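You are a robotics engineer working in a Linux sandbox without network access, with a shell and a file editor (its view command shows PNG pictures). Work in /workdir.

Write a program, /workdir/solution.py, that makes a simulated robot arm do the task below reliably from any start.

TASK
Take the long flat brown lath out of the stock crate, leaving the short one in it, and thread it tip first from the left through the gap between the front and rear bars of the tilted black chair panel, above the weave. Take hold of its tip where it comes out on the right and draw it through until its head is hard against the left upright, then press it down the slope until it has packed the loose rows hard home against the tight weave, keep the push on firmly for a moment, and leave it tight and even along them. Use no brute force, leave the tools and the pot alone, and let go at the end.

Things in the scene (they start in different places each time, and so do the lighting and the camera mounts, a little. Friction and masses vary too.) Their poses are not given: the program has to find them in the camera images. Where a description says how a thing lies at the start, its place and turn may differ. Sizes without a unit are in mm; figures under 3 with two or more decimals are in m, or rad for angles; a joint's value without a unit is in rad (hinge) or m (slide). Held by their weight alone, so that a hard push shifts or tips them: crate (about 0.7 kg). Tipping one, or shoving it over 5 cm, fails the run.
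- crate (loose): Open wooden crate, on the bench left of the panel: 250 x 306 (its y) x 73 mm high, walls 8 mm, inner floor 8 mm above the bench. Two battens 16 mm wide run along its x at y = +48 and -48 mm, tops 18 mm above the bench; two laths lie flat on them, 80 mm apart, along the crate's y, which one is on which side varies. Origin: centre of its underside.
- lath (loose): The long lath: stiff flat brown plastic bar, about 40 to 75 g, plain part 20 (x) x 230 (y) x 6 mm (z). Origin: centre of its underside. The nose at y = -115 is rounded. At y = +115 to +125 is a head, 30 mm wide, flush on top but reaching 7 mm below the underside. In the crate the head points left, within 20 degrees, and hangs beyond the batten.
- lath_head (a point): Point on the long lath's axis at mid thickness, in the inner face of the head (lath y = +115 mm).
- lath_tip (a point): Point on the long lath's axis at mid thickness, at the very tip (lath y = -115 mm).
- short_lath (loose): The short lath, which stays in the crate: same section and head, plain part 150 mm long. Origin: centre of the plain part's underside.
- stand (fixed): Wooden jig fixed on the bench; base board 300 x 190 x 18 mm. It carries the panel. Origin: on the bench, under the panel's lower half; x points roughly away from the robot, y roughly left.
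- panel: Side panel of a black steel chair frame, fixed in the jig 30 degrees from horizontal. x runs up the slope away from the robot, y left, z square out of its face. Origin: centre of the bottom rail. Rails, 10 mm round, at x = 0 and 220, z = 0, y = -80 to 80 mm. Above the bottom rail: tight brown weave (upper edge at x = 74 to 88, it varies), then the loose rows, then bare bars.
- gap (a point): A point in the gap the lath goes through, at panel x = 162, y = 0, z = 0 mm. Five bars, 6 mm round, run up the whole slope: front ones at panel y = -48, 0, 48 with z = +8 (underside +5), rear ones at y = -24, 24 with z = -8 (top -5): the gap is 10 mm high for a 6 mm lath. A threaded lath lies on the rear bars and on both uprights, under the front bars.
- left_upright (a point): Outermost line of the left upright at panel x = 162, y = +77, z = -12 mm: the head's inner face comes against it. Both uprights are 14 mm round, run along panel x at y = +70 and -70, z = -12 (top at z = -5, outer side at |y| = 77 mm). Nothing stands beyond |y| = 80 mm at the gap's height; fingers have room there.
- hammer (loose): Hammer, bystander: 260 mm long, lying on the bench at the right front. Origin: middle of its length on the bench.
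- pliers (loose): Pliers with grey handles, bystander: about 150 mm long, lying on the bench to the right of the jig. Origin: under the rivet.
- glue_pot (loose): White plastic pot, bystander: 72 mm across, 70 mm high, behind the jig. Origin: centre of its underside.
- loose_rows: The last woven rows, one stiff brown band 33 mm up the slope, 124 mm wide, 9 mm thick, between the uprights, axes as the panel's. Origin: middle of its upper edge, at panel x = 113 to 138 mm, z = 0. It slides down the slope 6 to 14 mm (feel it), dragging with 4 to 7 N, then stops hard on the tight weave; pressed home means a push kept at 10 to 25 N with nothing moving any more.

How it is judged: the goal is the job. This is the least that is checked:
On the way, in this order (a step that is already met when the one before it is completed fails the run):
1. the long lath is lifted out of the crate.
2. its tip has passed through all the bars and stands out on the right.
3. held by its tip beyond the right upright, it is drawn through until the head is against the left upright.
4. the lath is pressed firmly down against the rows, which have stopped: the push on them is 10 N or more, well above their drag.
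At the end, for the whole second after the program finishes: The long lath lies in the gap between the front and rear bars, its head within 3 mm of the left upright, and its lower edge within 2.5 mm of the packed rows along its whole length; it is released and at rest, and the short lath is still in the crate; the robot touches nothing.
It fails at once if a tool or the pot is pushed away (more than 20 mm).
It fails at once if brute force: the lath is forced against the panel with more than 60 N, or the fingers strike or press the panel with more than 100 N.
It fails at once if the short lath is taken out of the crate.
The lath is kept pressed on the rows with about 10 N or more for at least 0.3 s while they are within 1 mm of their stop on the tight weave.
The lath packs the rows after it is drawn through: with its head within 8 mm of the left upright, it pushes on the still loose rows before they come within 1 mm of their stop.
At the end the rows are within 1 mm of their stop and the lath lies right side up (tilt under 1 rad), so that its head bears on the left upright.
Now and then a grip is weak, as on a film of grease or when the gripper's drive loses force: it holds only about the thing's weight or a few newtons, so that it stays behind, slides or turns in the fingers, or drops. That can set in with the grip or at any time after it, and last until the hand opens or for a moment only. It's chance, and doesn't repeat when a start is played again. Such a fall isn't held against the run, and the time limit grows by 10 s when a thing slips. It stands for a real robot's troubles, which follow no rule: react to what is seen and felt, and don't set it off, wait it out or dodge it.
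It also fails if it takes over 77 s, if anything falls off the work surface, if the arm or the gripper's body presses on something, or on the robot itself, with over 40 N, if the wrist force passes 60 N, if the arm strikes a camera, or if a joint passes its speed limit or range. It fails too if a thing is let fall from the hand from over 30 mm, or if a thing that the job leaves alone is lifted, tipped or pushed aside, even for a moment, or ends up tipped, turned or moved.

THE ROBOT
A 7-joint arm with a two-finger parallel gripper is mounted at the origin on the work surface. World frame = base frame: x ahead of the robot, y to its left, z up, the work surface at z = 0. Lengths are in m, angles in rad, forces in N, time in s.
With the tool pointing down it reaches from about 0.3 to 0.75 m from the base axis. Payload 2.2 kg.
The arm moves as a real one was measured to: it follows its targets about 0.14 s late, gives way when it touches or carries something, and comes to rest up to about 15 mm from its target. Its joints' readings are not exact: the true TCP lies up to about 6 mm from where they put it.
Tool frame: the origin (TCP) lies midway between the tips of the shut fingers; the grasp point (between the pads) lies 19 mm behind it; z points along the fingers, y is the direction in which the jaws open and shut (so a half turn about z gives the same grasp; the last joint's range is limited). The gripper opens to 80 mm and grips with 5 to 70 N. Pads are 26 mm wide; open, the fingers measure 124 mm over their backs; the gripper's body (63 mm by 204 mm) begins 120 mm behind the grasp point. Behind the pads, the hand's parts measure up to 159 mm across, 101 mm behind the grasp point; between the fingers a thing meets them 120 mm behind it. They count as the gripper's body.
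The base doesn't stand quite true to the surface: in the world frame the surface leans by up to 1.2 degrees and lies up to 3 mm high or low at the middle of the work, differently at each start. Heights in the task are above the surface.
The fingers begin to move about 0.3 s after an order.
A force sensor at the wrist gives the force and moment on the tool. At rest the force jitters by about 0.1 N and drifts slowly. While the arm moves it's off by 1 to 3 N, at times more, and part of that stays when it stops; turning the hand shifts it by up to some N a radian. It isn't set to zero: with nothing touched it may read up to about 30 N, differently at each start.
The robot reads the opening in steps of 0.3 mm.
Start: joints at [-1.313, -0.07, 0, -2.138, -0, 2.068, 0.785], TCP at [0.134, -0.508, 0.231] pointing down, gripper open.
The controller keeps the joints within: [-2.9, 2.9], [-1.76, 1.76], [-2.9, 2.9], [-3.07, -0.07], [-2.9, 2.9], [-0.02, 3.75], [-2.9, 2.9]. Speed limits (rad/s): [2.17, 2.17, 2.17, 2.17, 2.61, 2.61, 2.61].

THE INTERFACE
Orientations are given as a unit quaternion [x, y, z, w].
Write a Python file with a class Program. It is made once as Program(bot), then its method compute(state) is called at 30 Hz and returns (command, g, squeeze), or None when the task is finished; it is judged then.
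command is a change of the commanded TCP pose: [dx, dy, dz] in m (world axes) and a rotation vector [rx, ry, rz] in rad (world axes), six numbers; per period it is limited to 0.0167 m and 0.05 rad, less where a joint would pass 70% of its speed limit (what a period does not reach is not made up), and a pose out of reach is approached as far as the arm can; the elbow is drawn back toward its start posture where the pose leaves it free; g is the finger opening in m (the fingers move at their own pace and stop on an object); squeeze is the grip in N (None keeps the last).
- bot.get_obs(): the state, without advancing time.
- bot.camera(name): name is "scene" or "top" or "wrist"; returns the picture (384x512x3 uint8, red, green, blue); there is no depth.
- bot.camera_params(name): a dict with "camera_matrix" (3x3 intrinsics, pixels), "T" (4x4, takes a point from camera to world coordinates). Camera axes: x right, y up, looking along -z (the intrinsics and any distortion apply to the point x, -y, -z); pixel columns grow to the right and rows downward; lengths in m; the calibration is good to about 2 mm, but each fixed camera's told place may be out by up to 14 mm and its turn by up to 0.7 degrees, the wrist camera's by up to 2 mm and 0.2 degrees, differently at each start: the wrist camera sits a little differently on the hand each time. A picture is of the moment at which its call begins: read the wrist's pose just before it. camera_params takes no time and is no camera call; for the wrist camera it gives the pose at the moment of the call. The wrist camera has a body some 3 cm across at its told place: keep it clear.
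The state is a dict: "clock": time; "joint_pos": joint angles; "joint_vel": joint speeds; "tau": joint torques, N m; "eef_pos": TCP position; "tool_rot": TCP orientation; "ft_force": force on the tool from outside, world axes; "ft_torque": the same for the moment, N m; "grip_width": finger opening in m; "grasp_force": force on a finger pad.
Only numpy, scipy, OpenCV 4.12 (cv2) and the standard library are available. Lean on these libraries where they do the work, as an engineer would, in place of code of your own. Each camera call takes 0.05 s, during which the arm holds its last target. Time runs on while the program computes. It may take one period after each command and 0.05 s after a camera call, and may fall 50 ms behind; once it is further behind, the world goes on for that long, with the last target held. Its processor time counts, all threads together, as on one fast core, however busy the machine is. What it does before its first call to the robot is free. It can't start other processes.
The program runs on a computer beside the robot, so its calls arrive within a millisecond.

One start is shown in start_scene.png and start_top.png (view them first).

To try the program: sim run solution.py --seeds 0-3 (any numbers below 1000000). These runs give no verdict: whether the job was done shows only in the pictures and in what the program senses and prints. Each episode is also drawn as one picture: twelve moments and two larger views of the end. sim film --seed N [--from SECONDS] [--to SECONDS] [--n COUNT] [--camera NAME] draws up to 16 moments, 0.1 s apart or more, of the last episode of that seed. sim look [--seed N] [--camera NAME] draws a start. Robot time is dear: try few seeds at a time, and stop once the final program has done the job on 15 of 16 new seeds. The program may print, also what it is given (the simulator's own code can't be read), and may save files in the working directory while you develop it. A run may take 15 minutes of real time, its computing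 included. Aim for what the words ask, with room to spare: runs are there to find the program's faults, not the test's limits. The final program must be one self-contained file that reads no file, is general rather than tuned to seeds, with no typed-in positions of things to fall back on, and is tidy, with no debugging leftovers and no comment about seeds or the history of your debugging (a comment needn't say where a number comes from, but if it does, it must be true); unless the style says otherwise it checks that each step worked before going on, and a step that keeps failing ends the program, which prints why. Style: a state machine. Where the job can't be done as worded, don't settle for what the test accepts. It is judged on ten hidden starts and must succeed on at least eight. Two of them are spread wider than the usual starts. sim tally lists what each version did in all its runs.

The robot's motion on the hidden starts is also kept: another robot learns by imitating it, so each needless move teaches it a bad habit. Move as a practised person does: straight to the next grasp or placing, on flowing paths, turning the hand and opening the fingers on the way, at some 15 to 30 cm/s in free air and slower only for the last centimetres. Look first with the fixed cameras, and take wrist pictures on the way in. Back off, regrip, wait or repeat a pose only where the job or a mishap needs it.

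View /workdir/start_scene.png

View /workdir/start_top.png

```bash
cd /workdir; ls -la; sim --help; nproc; python3 -c "import numpy,scipy,cv2,sys;print(sys.version,numpy.__version__,scipy.__version__)"
```

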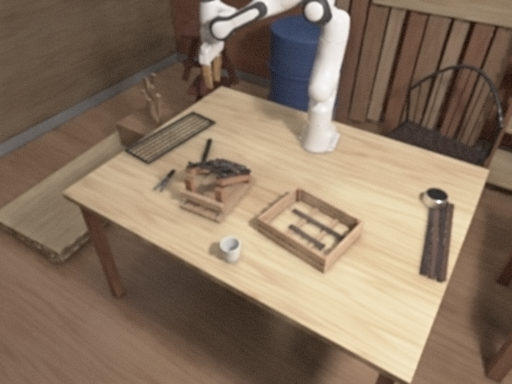

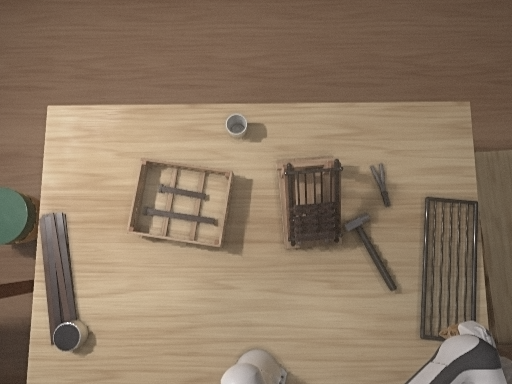

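```text
total 532
drwxr-xr-x  3 agent agent   4096 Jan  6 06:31 .
drwxr-xr-x 23 root  root    4096 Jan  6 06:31 ..
drwxr-xr-x  2 agent agent   4096 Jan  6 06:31 pics
-rw-r--r--  1 agent agent 275324 Jan  1  1970 start_scene.png
-rw-r--r--  1 agent agent 251992 Jan  1  1970 start_top.png
usage: sim [-h] {run,look,film,tally} ...

positional arguments:
  {run,look,film,tally}

options:
  -h, --help            show this help message and exit
4
3.13.15 (main, Aug  5 2026, 12:25:43) [GCC 15.3.0] 2.3.5 1.16.1
```

```bash
cd /workdir; for c in run look film tally; do sim $c --help; done; ls pics
python3 -c "
import cv2
a=cv2.imread('start_top.png')[130:290,110:410];cv2.imwrite('/tmp/a.png',cv2.resize(a,None,fx=5,fy=5,interpolation=cv2.INTER_CUBIC))
a=cv2.imread('start_scene.png')[130:290,140:380];cv2.imwrite('/tmp/b.png',cv2.resize(a,None,fx=6,fy=6,interpolation=cv2.INTER_CUBIC))"
```

View /tmp/a.png

View /tmp/b.png

```text
usage: sim run [-h] [--seeds SEEDS] [--film] program

positional arguments:
  program

options:
  -h, --help     show this help message and exit
  --seeds SEEDS
  --film
usage: sim look [-h] [--seed SEED] [--camera CAMERA]

options:
  -h, --help       show this help message and exit
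  --seed SEED
  --camera CAMERA
usage: sim film [-h] [--seed SEED] [--from START] [--to STOP] [--n N]
                [--camera CAMERA]

options:
  -h, --help       show this help message and exit
  --seed SEED
  --from START
  --to STOP
  --n N
  --camera CAMERA
usage: sim tally [-h] [program]

positional arguments:
  program

options:
  -h, --help  show this help message and exit
```

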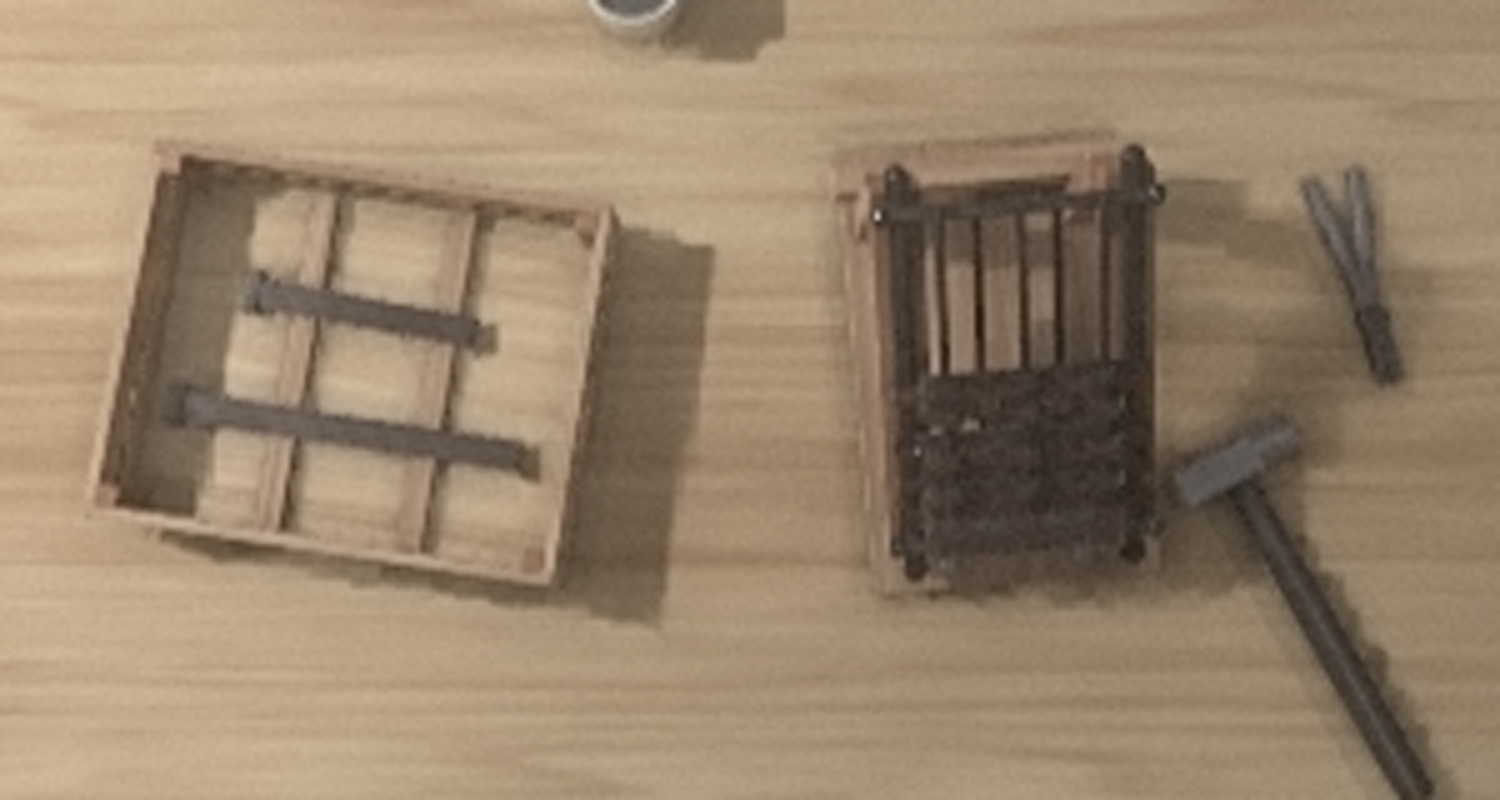

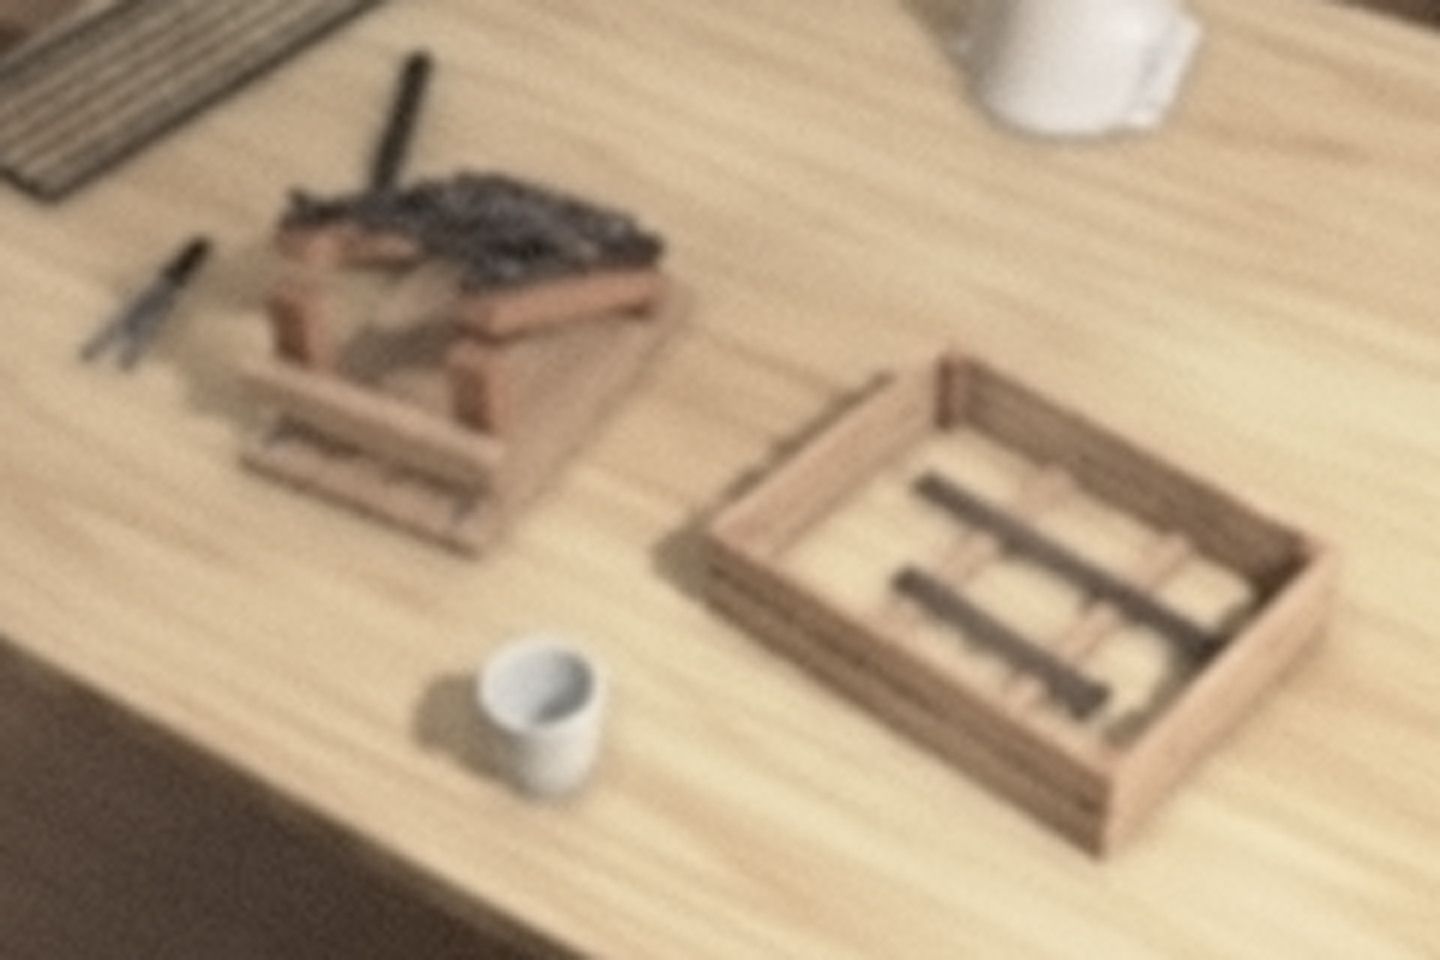

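```bash
cd /workdir; mkdir -p d; cat > probe.py <<'E'
import numpy as np, cv2, pickle
np.set_printoptions(precision=4,suppress=True)
class Program:
    def __init__(s,bot):
        s.bot=bot
    def compute(s,st):
        print(st)
        for n in ('scene','top','wrist'):
            print(n,s.bot.camera_params(n))
            cv2.imwrite('d/p_%s.png'%n,s.bot.camera(n)[...,::-1])
        return None
E
sim run probe.py --seeds 0; for i in 1 2 3 4 5 6; do sim look --seed $i --camera top; done; ls pics
```

```text
seed 0: ran (1.45 s)
  peaks (forces smoothed over 0.04 s; joint_speed as a share of its limit): {'wrist_N': 0.04, 'joint_speed': 0.0}
  printed:
    {'clock': 0.0, 'joint_pos': array([-1.313 , -0.0708,  0.    , -2.1384, -0.    ,  2.0679,  0.785 ]), 'joint_vel': array([-0.0007,  0.0001, -0.0004,  0.0006,  0.0003,  0.0012,  0.0001]), 'tau': array([ -0.0894, -27.1556,  -0.1509,  22.7368,   0.5561,   2.4446,
            -0.0118]), 'eef_pos': array([ 0.1338, -0.5076,  0.2313]), 'tool_rot': array([ 0.7921, -0.6103,  0.0001,  0.0001]), 'ft_force': array([ 2.3467,  4.2791, -7.1527]), 'ft_torque': array([ 0.144 , -0.0131,  0.0364]), 'grasp_force': 0.0, 'grip_width': 0.080372}
    scene {'camera_matrix': array([[424.0954,   0.    , 253.9447],
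           [  0.    , 424.0954, 189.9134],
           [  0.    ,   0.    ,   1.    ]]), 'T': array([[-0.531 , -0.5369,  0.6556,  1.6143],
           [ 0.8471, -0.3576,  0.3932,  0.6392],
           [ 0.0233,  0.7641,  0.6447,  1.1853],
           [ 0.    ,  0.    ,  0.    ,  1.    ]])}
    top {'camera_matrix': array([[365.9423,   0.    , 257.4607],
           [  0.    , 365.9423, 197.1719],
           [  0.    ,   0.    ,   1.    ]]), 'T': array([[ 0.0053,  0.9905, -0.1372,  0.3846],
           [-0.9999,  0.0037, -0.0123, -0.0306],
           [-0.0116,  0.1372,  0.9905,  1.2636],
           [ 0.    ,  0.    ,  0.    ,  1.    ]])}
    wrist {'camera_matrix': array([[279.9158,   0.    , 253.3497],
           [  0.    , 279.9158, 193.0357],
           [  0.    ,   0.    ,   1.    ]]), 'T': array([[-0.9669,  0.2458,  0.0681,  0.1638],
           [-0.2551, -0.9323, -0.2563, -0.5802],
           [ 0.0005, -0.2652,  0.9642,  0.4172],
           [ 0.    ,  0.    ,  0.    ,  1.    ]])}
1 run
picture: /workdir/pics/look_1.png
picture: /workdir/pics/look_2.png
picture: /workdir/pics/look_3.png
picture: /workdir/pics/look_4.png
picture: /workdir/pics/look_5.png
picture: /workdir/pics/look_6.png
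look_1.png
look_2.png
look_3.png
look_4.png
look_5.png
look_6.png
```

```bash
cd /workdir; python3 -c "
import cv2,numpy as np
I=[cv2.imread('pics/look_%d.png'%i) for i in range(1,7)];print(I[0].shape)
cv2.imwrite('/tmp/a.png',np.vstack([np.hstack(I[:3]),np.hstack(I[3:])]))
cv2.imwrite('/tmp/b.png',cv2.resize(cv2.imread('d/p_wrist.png'),None,fx=2,fy=2))"
```

View /tmp/a.png

View /tmp/b.png

```text
(384, 512, 3)
```

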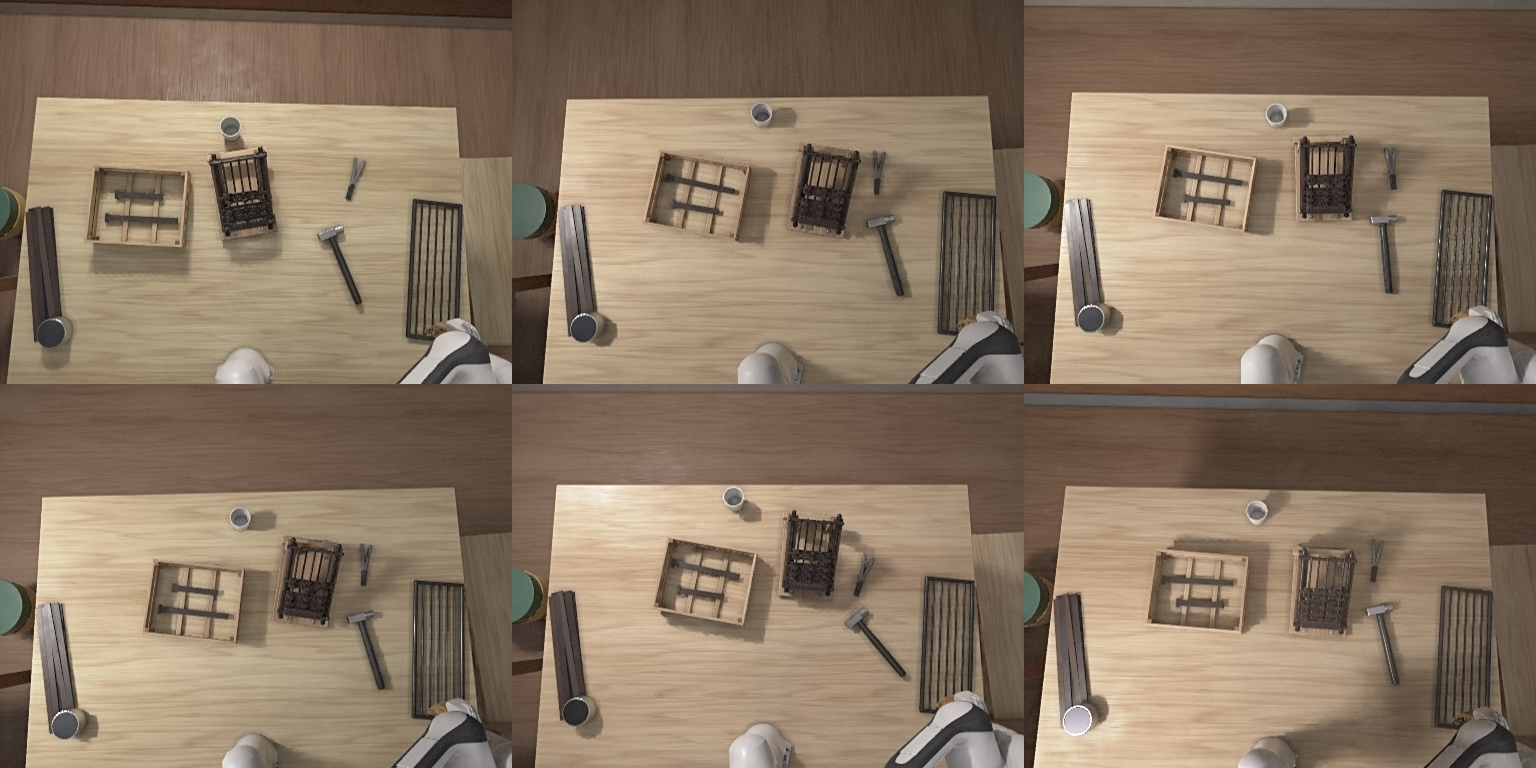

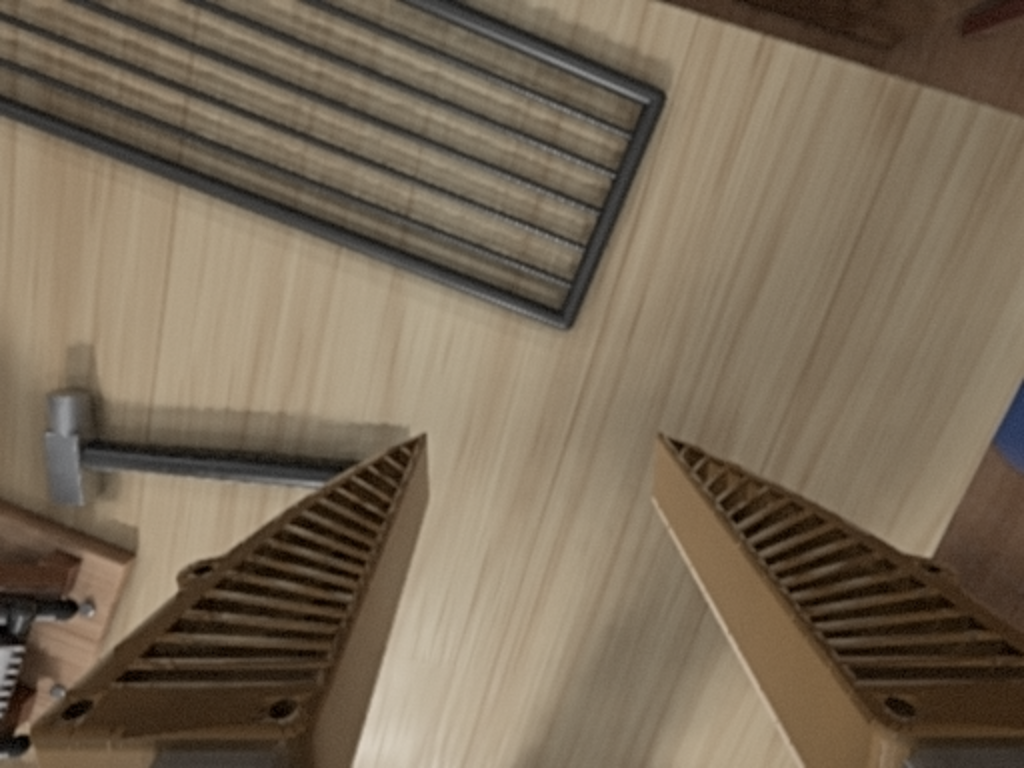

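```bash
cd /workdir; python3 -c "
import numpy as np,cv2
print(np.abs(cv2.imread('d/p_top.png').astype(int)-cv2.imread('start_top.png')).mean())
K=np.array([[365.9423,0,257.4607],[0,365.9423,197.1719],[0,0,1]])
T=np.array([[ 0.0053,  0.9905, -0.1372,  0.3846],[-0.9999,  0.0037, -0.0123, -0.0306],[-0.0116,  0.1372,  0.9905,  1.2636]])
def bp(u,v,z):
    d=T[:,:3]@(np.linalg.inv(K)@[u,v,1]*[1,-1,-1]);return T[:,3]+d*(z-T[2,3])/d[2]
for p in [(145,211,.024),(216,222,.024),(286,173,.16),(342,168,.16),(293,241,.05),(337,237,.05)]: print(bp(*p))
"
```

```text
20.4881591796875
[0.50722383 0.36853255 0.024     ]
[0.47075428 0.12500091 0.024     ]
[ 0.61270241 -0.10411363  0.16      ]
[ 0.62884242 -0.27598368  0.16      ]
[ 0.40757607 -0.1332331   0.05      ]
[ 0.42138151 -0.27794943  0.05      ]
```

```bash
cd /workdir; cat > probe.py <<'E'
import numpy as np, cv2, pickle, glob
class Program:
    def __init__(s,bot):
        s.bot=bot
    def compute(s,st):
        d={n:(s.bot.camera_params(n),s.bot.camera(n)) for n in ('scene','top')}
        import os
        pickle.dump(d,open('d/start_%s.pkl'%os.urandom(3).hex(),'wb'))
        return None
E
sim run probe.py --seeds 0-11 | tail -3; ls d
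cat > v0.py <<'E'
import numpy as np,cv2,pickle,glob
ims=[]
for f in sorted(glob.glob('d/start_*')):
    p,im=pickle.load(open(f,'rb'))['top']
    K,T=p['camera_matrix'],p['T']
    X,Y=np.meshgrid(np.arange(.85,.25,-.002),np.arange(.6,-.45,-.002),indexing='ij')
    P=np.stack([X,Y,X*0+.024],-1);c=(P-T[:3,3])@T[:3,:3]*[1,-1,-1];uv=c@K.T;uv=(uv[...,:2]/uv[...,2:]).astype('f4')
    r=cv2.remap(im,uv,None,cv2.INTER_CUBIC)[...,::-1].copy();cv2.putText(r,f[-10:-4],(5,20),0,.6,(0,0,255));ims.append(r)
cv2.imwrite('/tmp/a.png',np.vstack([np.hstack(ims[i:i+3]) for i in range(0,12,3)]))
E
python3 v0.py
```

View /tmp/a.png

```text
seed 11: ran (1.4 s)
  peaks (forces smoothed over 0.04 s; joint_speed as a share of its limit): {'wrist_N': 0.08, 'joint_speed': 0.0}
12 run
p_scene.png
p_top.png
p_wrist.png
start_09907c.pkl
start_0f4aa0.pkl
start_120cbc.pkl
start_3075f4.pkl
start_458b06.pkl
start_546be6.pkl
start_5d2899.pkl
start_73cd25.pkl
start_7d3ee2.pkl
start_92d1b8.pkl
start_94b042.pkl
start_f6112e.pkl
```

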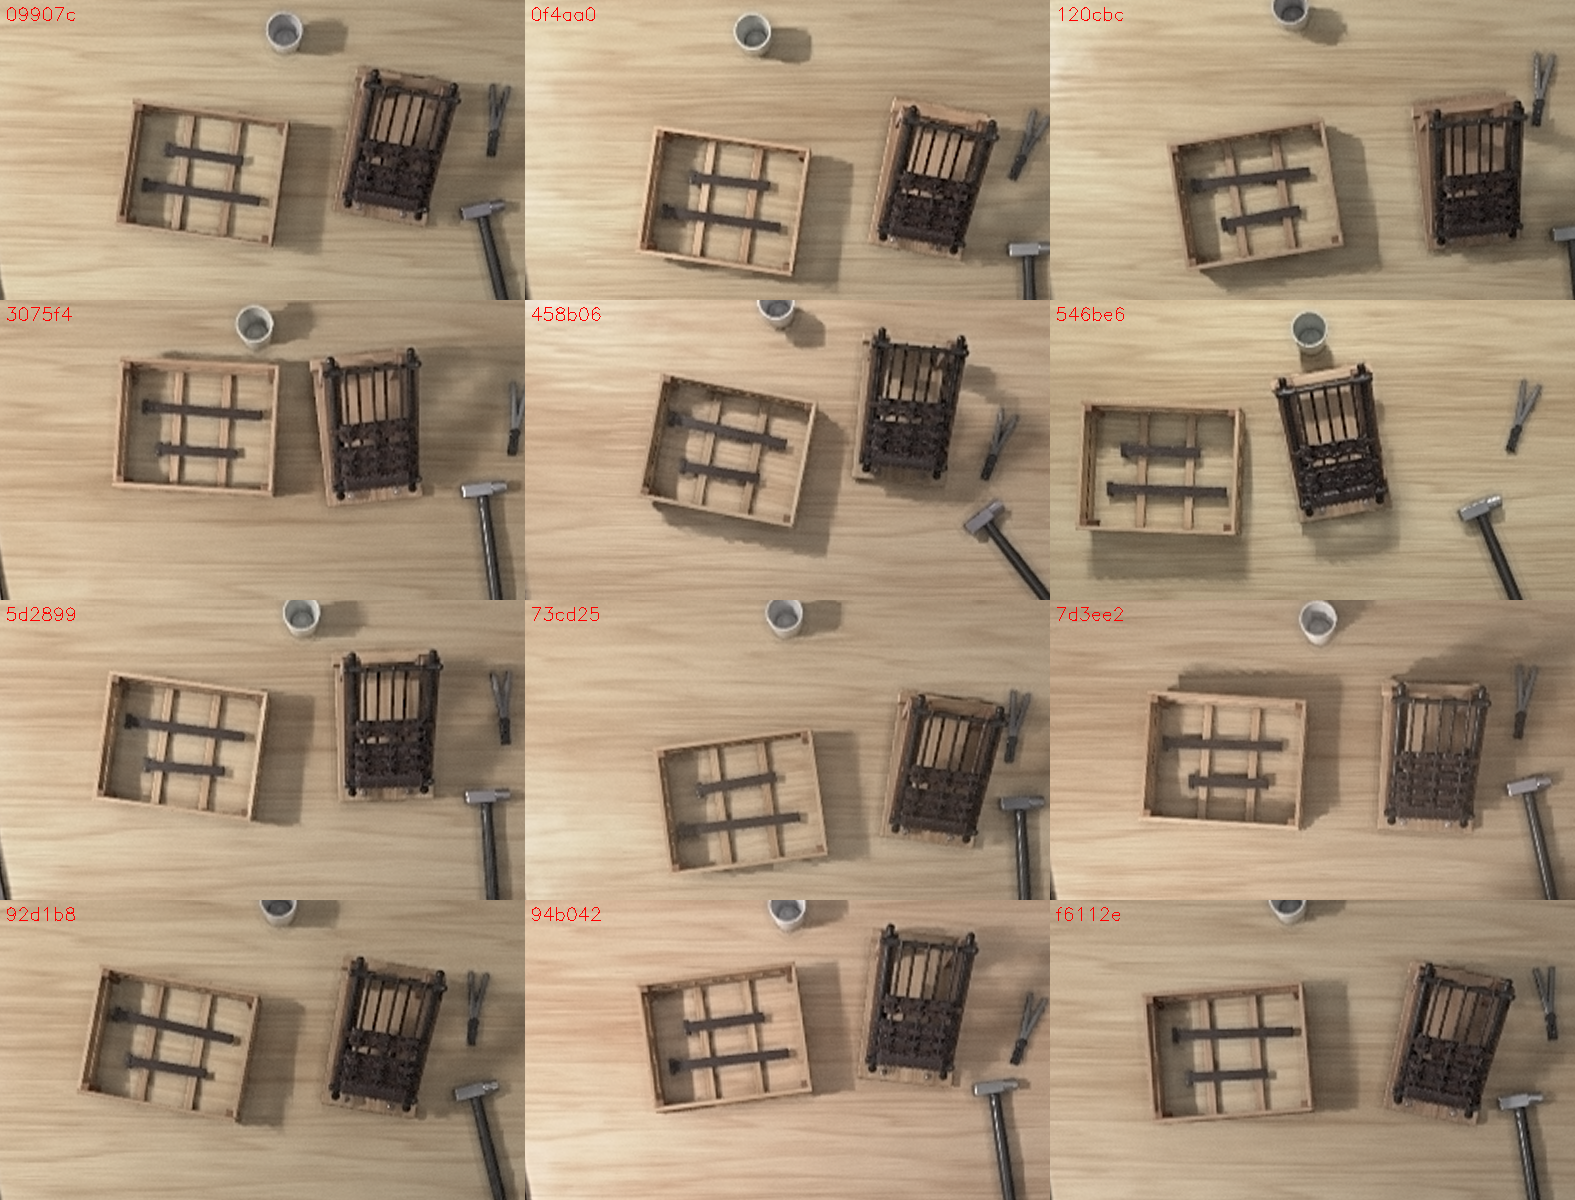

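```bash
cd /workdir; cat > survey.py <<'E'
import numpy as np, cv2, pickle
from scipy.spatial.transform import Rotation as Ro
def hand(yaw,tilt):
    return Ro.from_euler('z',yaw)*Ro.from_euler('y',-tilt)*Ro.from_matrix([[0,1,0],[1,0,0],[0,0,-1]])
class Program:
    def __init__(s,bot):
        s.bot=bot;s.g=None;s.log=[];s.pics=[];s.w=.08;s.f=60
    def mv(s,p,R,T,hold=.6,pics=0):
        p0,R0=s.p.copy(),s.R;n=int(T*30);rv=(R*R0.inv()).as_rotvec();p=np.array(p)
        for i in range(1,n+1+int(hold*30)):
            u=min(1,i/n);u=u**3*(10-15*u+6*u*u)
            pn=p0+(p-p0)*u;Rn=Ro.from_rotvec(rv*u)*R0
            c=np.r_[pn-s.p,(Rn*s.R.inv()).as_rotvec()];s.p,s.R=pn,Rn
            if pics and i%pics==0: s.snap()
            yield c
        s.snap()
    def snap(s):
        o=s.bot.get_obs();p=s.bot.camera_params('wrist');s.pics.append((o,p,s.bot.camera('wrist')))
    def run(s):
        s.p=s.st['eef_pos'].copy();s.R=Ro.from_quat(s.st['tool_rot'])
        yield from s.mv([.45,-.25,.25],hand(-1.0,.3),2.5,pics=25)
        yield from s.mv([.50,-.22,.20],hand(0,.52),1.5)
        yield from s.mv([.50,-.14,.20],hand(0,.52),1)
        yield from s.mv([.50,-.2,.24],hand(0,0),1)
        yield from s.mv([.49,.2,.15],hand(0.11,0),2,pics=20)
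        s.w=.045
        yield from s.mv([.482,.29,.1],hand(0.11,0),1,1)
        for d in ([0,0,-.01],[0,0,.0],[0,-.01,0],[0,0,0],[.01,0,0],[0,0,0]):
            yield from s.mv(np.array([.482,.29,.1])+d,hand(0.11,0),1,.3)
        pickle.dump((s.log,s.pics),open('d/survey.pkl','wb'))
    def compute(s,st):
        s.st=st
        if s.g is None:s.g=s.run()
        c=next(s.g,None)
        s.log.append((st,s.p.copy(),s.R.as_quat()))
        return None if c is None else (c,s.w,s.f)
E
sim run survey.py --seeds 0
python3 -c "
import pickle,cv2,numpy as np
log,pics=pickle.load(open('d/survey.pkl','rb'));print(len(pics))
I=[p[2][...,::-1] for p in pics[:12]]
cv2.imwrite('/tmp/a.png',np.vstack([np.hstack(I[i:i+3]) for i in range(0,12,3)]))
import matplotlib"
```

View /tmp/a.png

```text
seed 0: ran (23.0 s)
  peaks (forces smoothed over 0.04 s; joint_speed as a share of its limit): {'wrist_N': 1.82, 'joint_speed': 0.7}
seed 0 drawn, picture: /workdir/pics/film_14_0.png
1 run
18
Traceback (most recent call last):
  File "<string>", line 6, in <module>
    import matplotlib
ModuleNotFoundError: No module named 'matplotlib'
```

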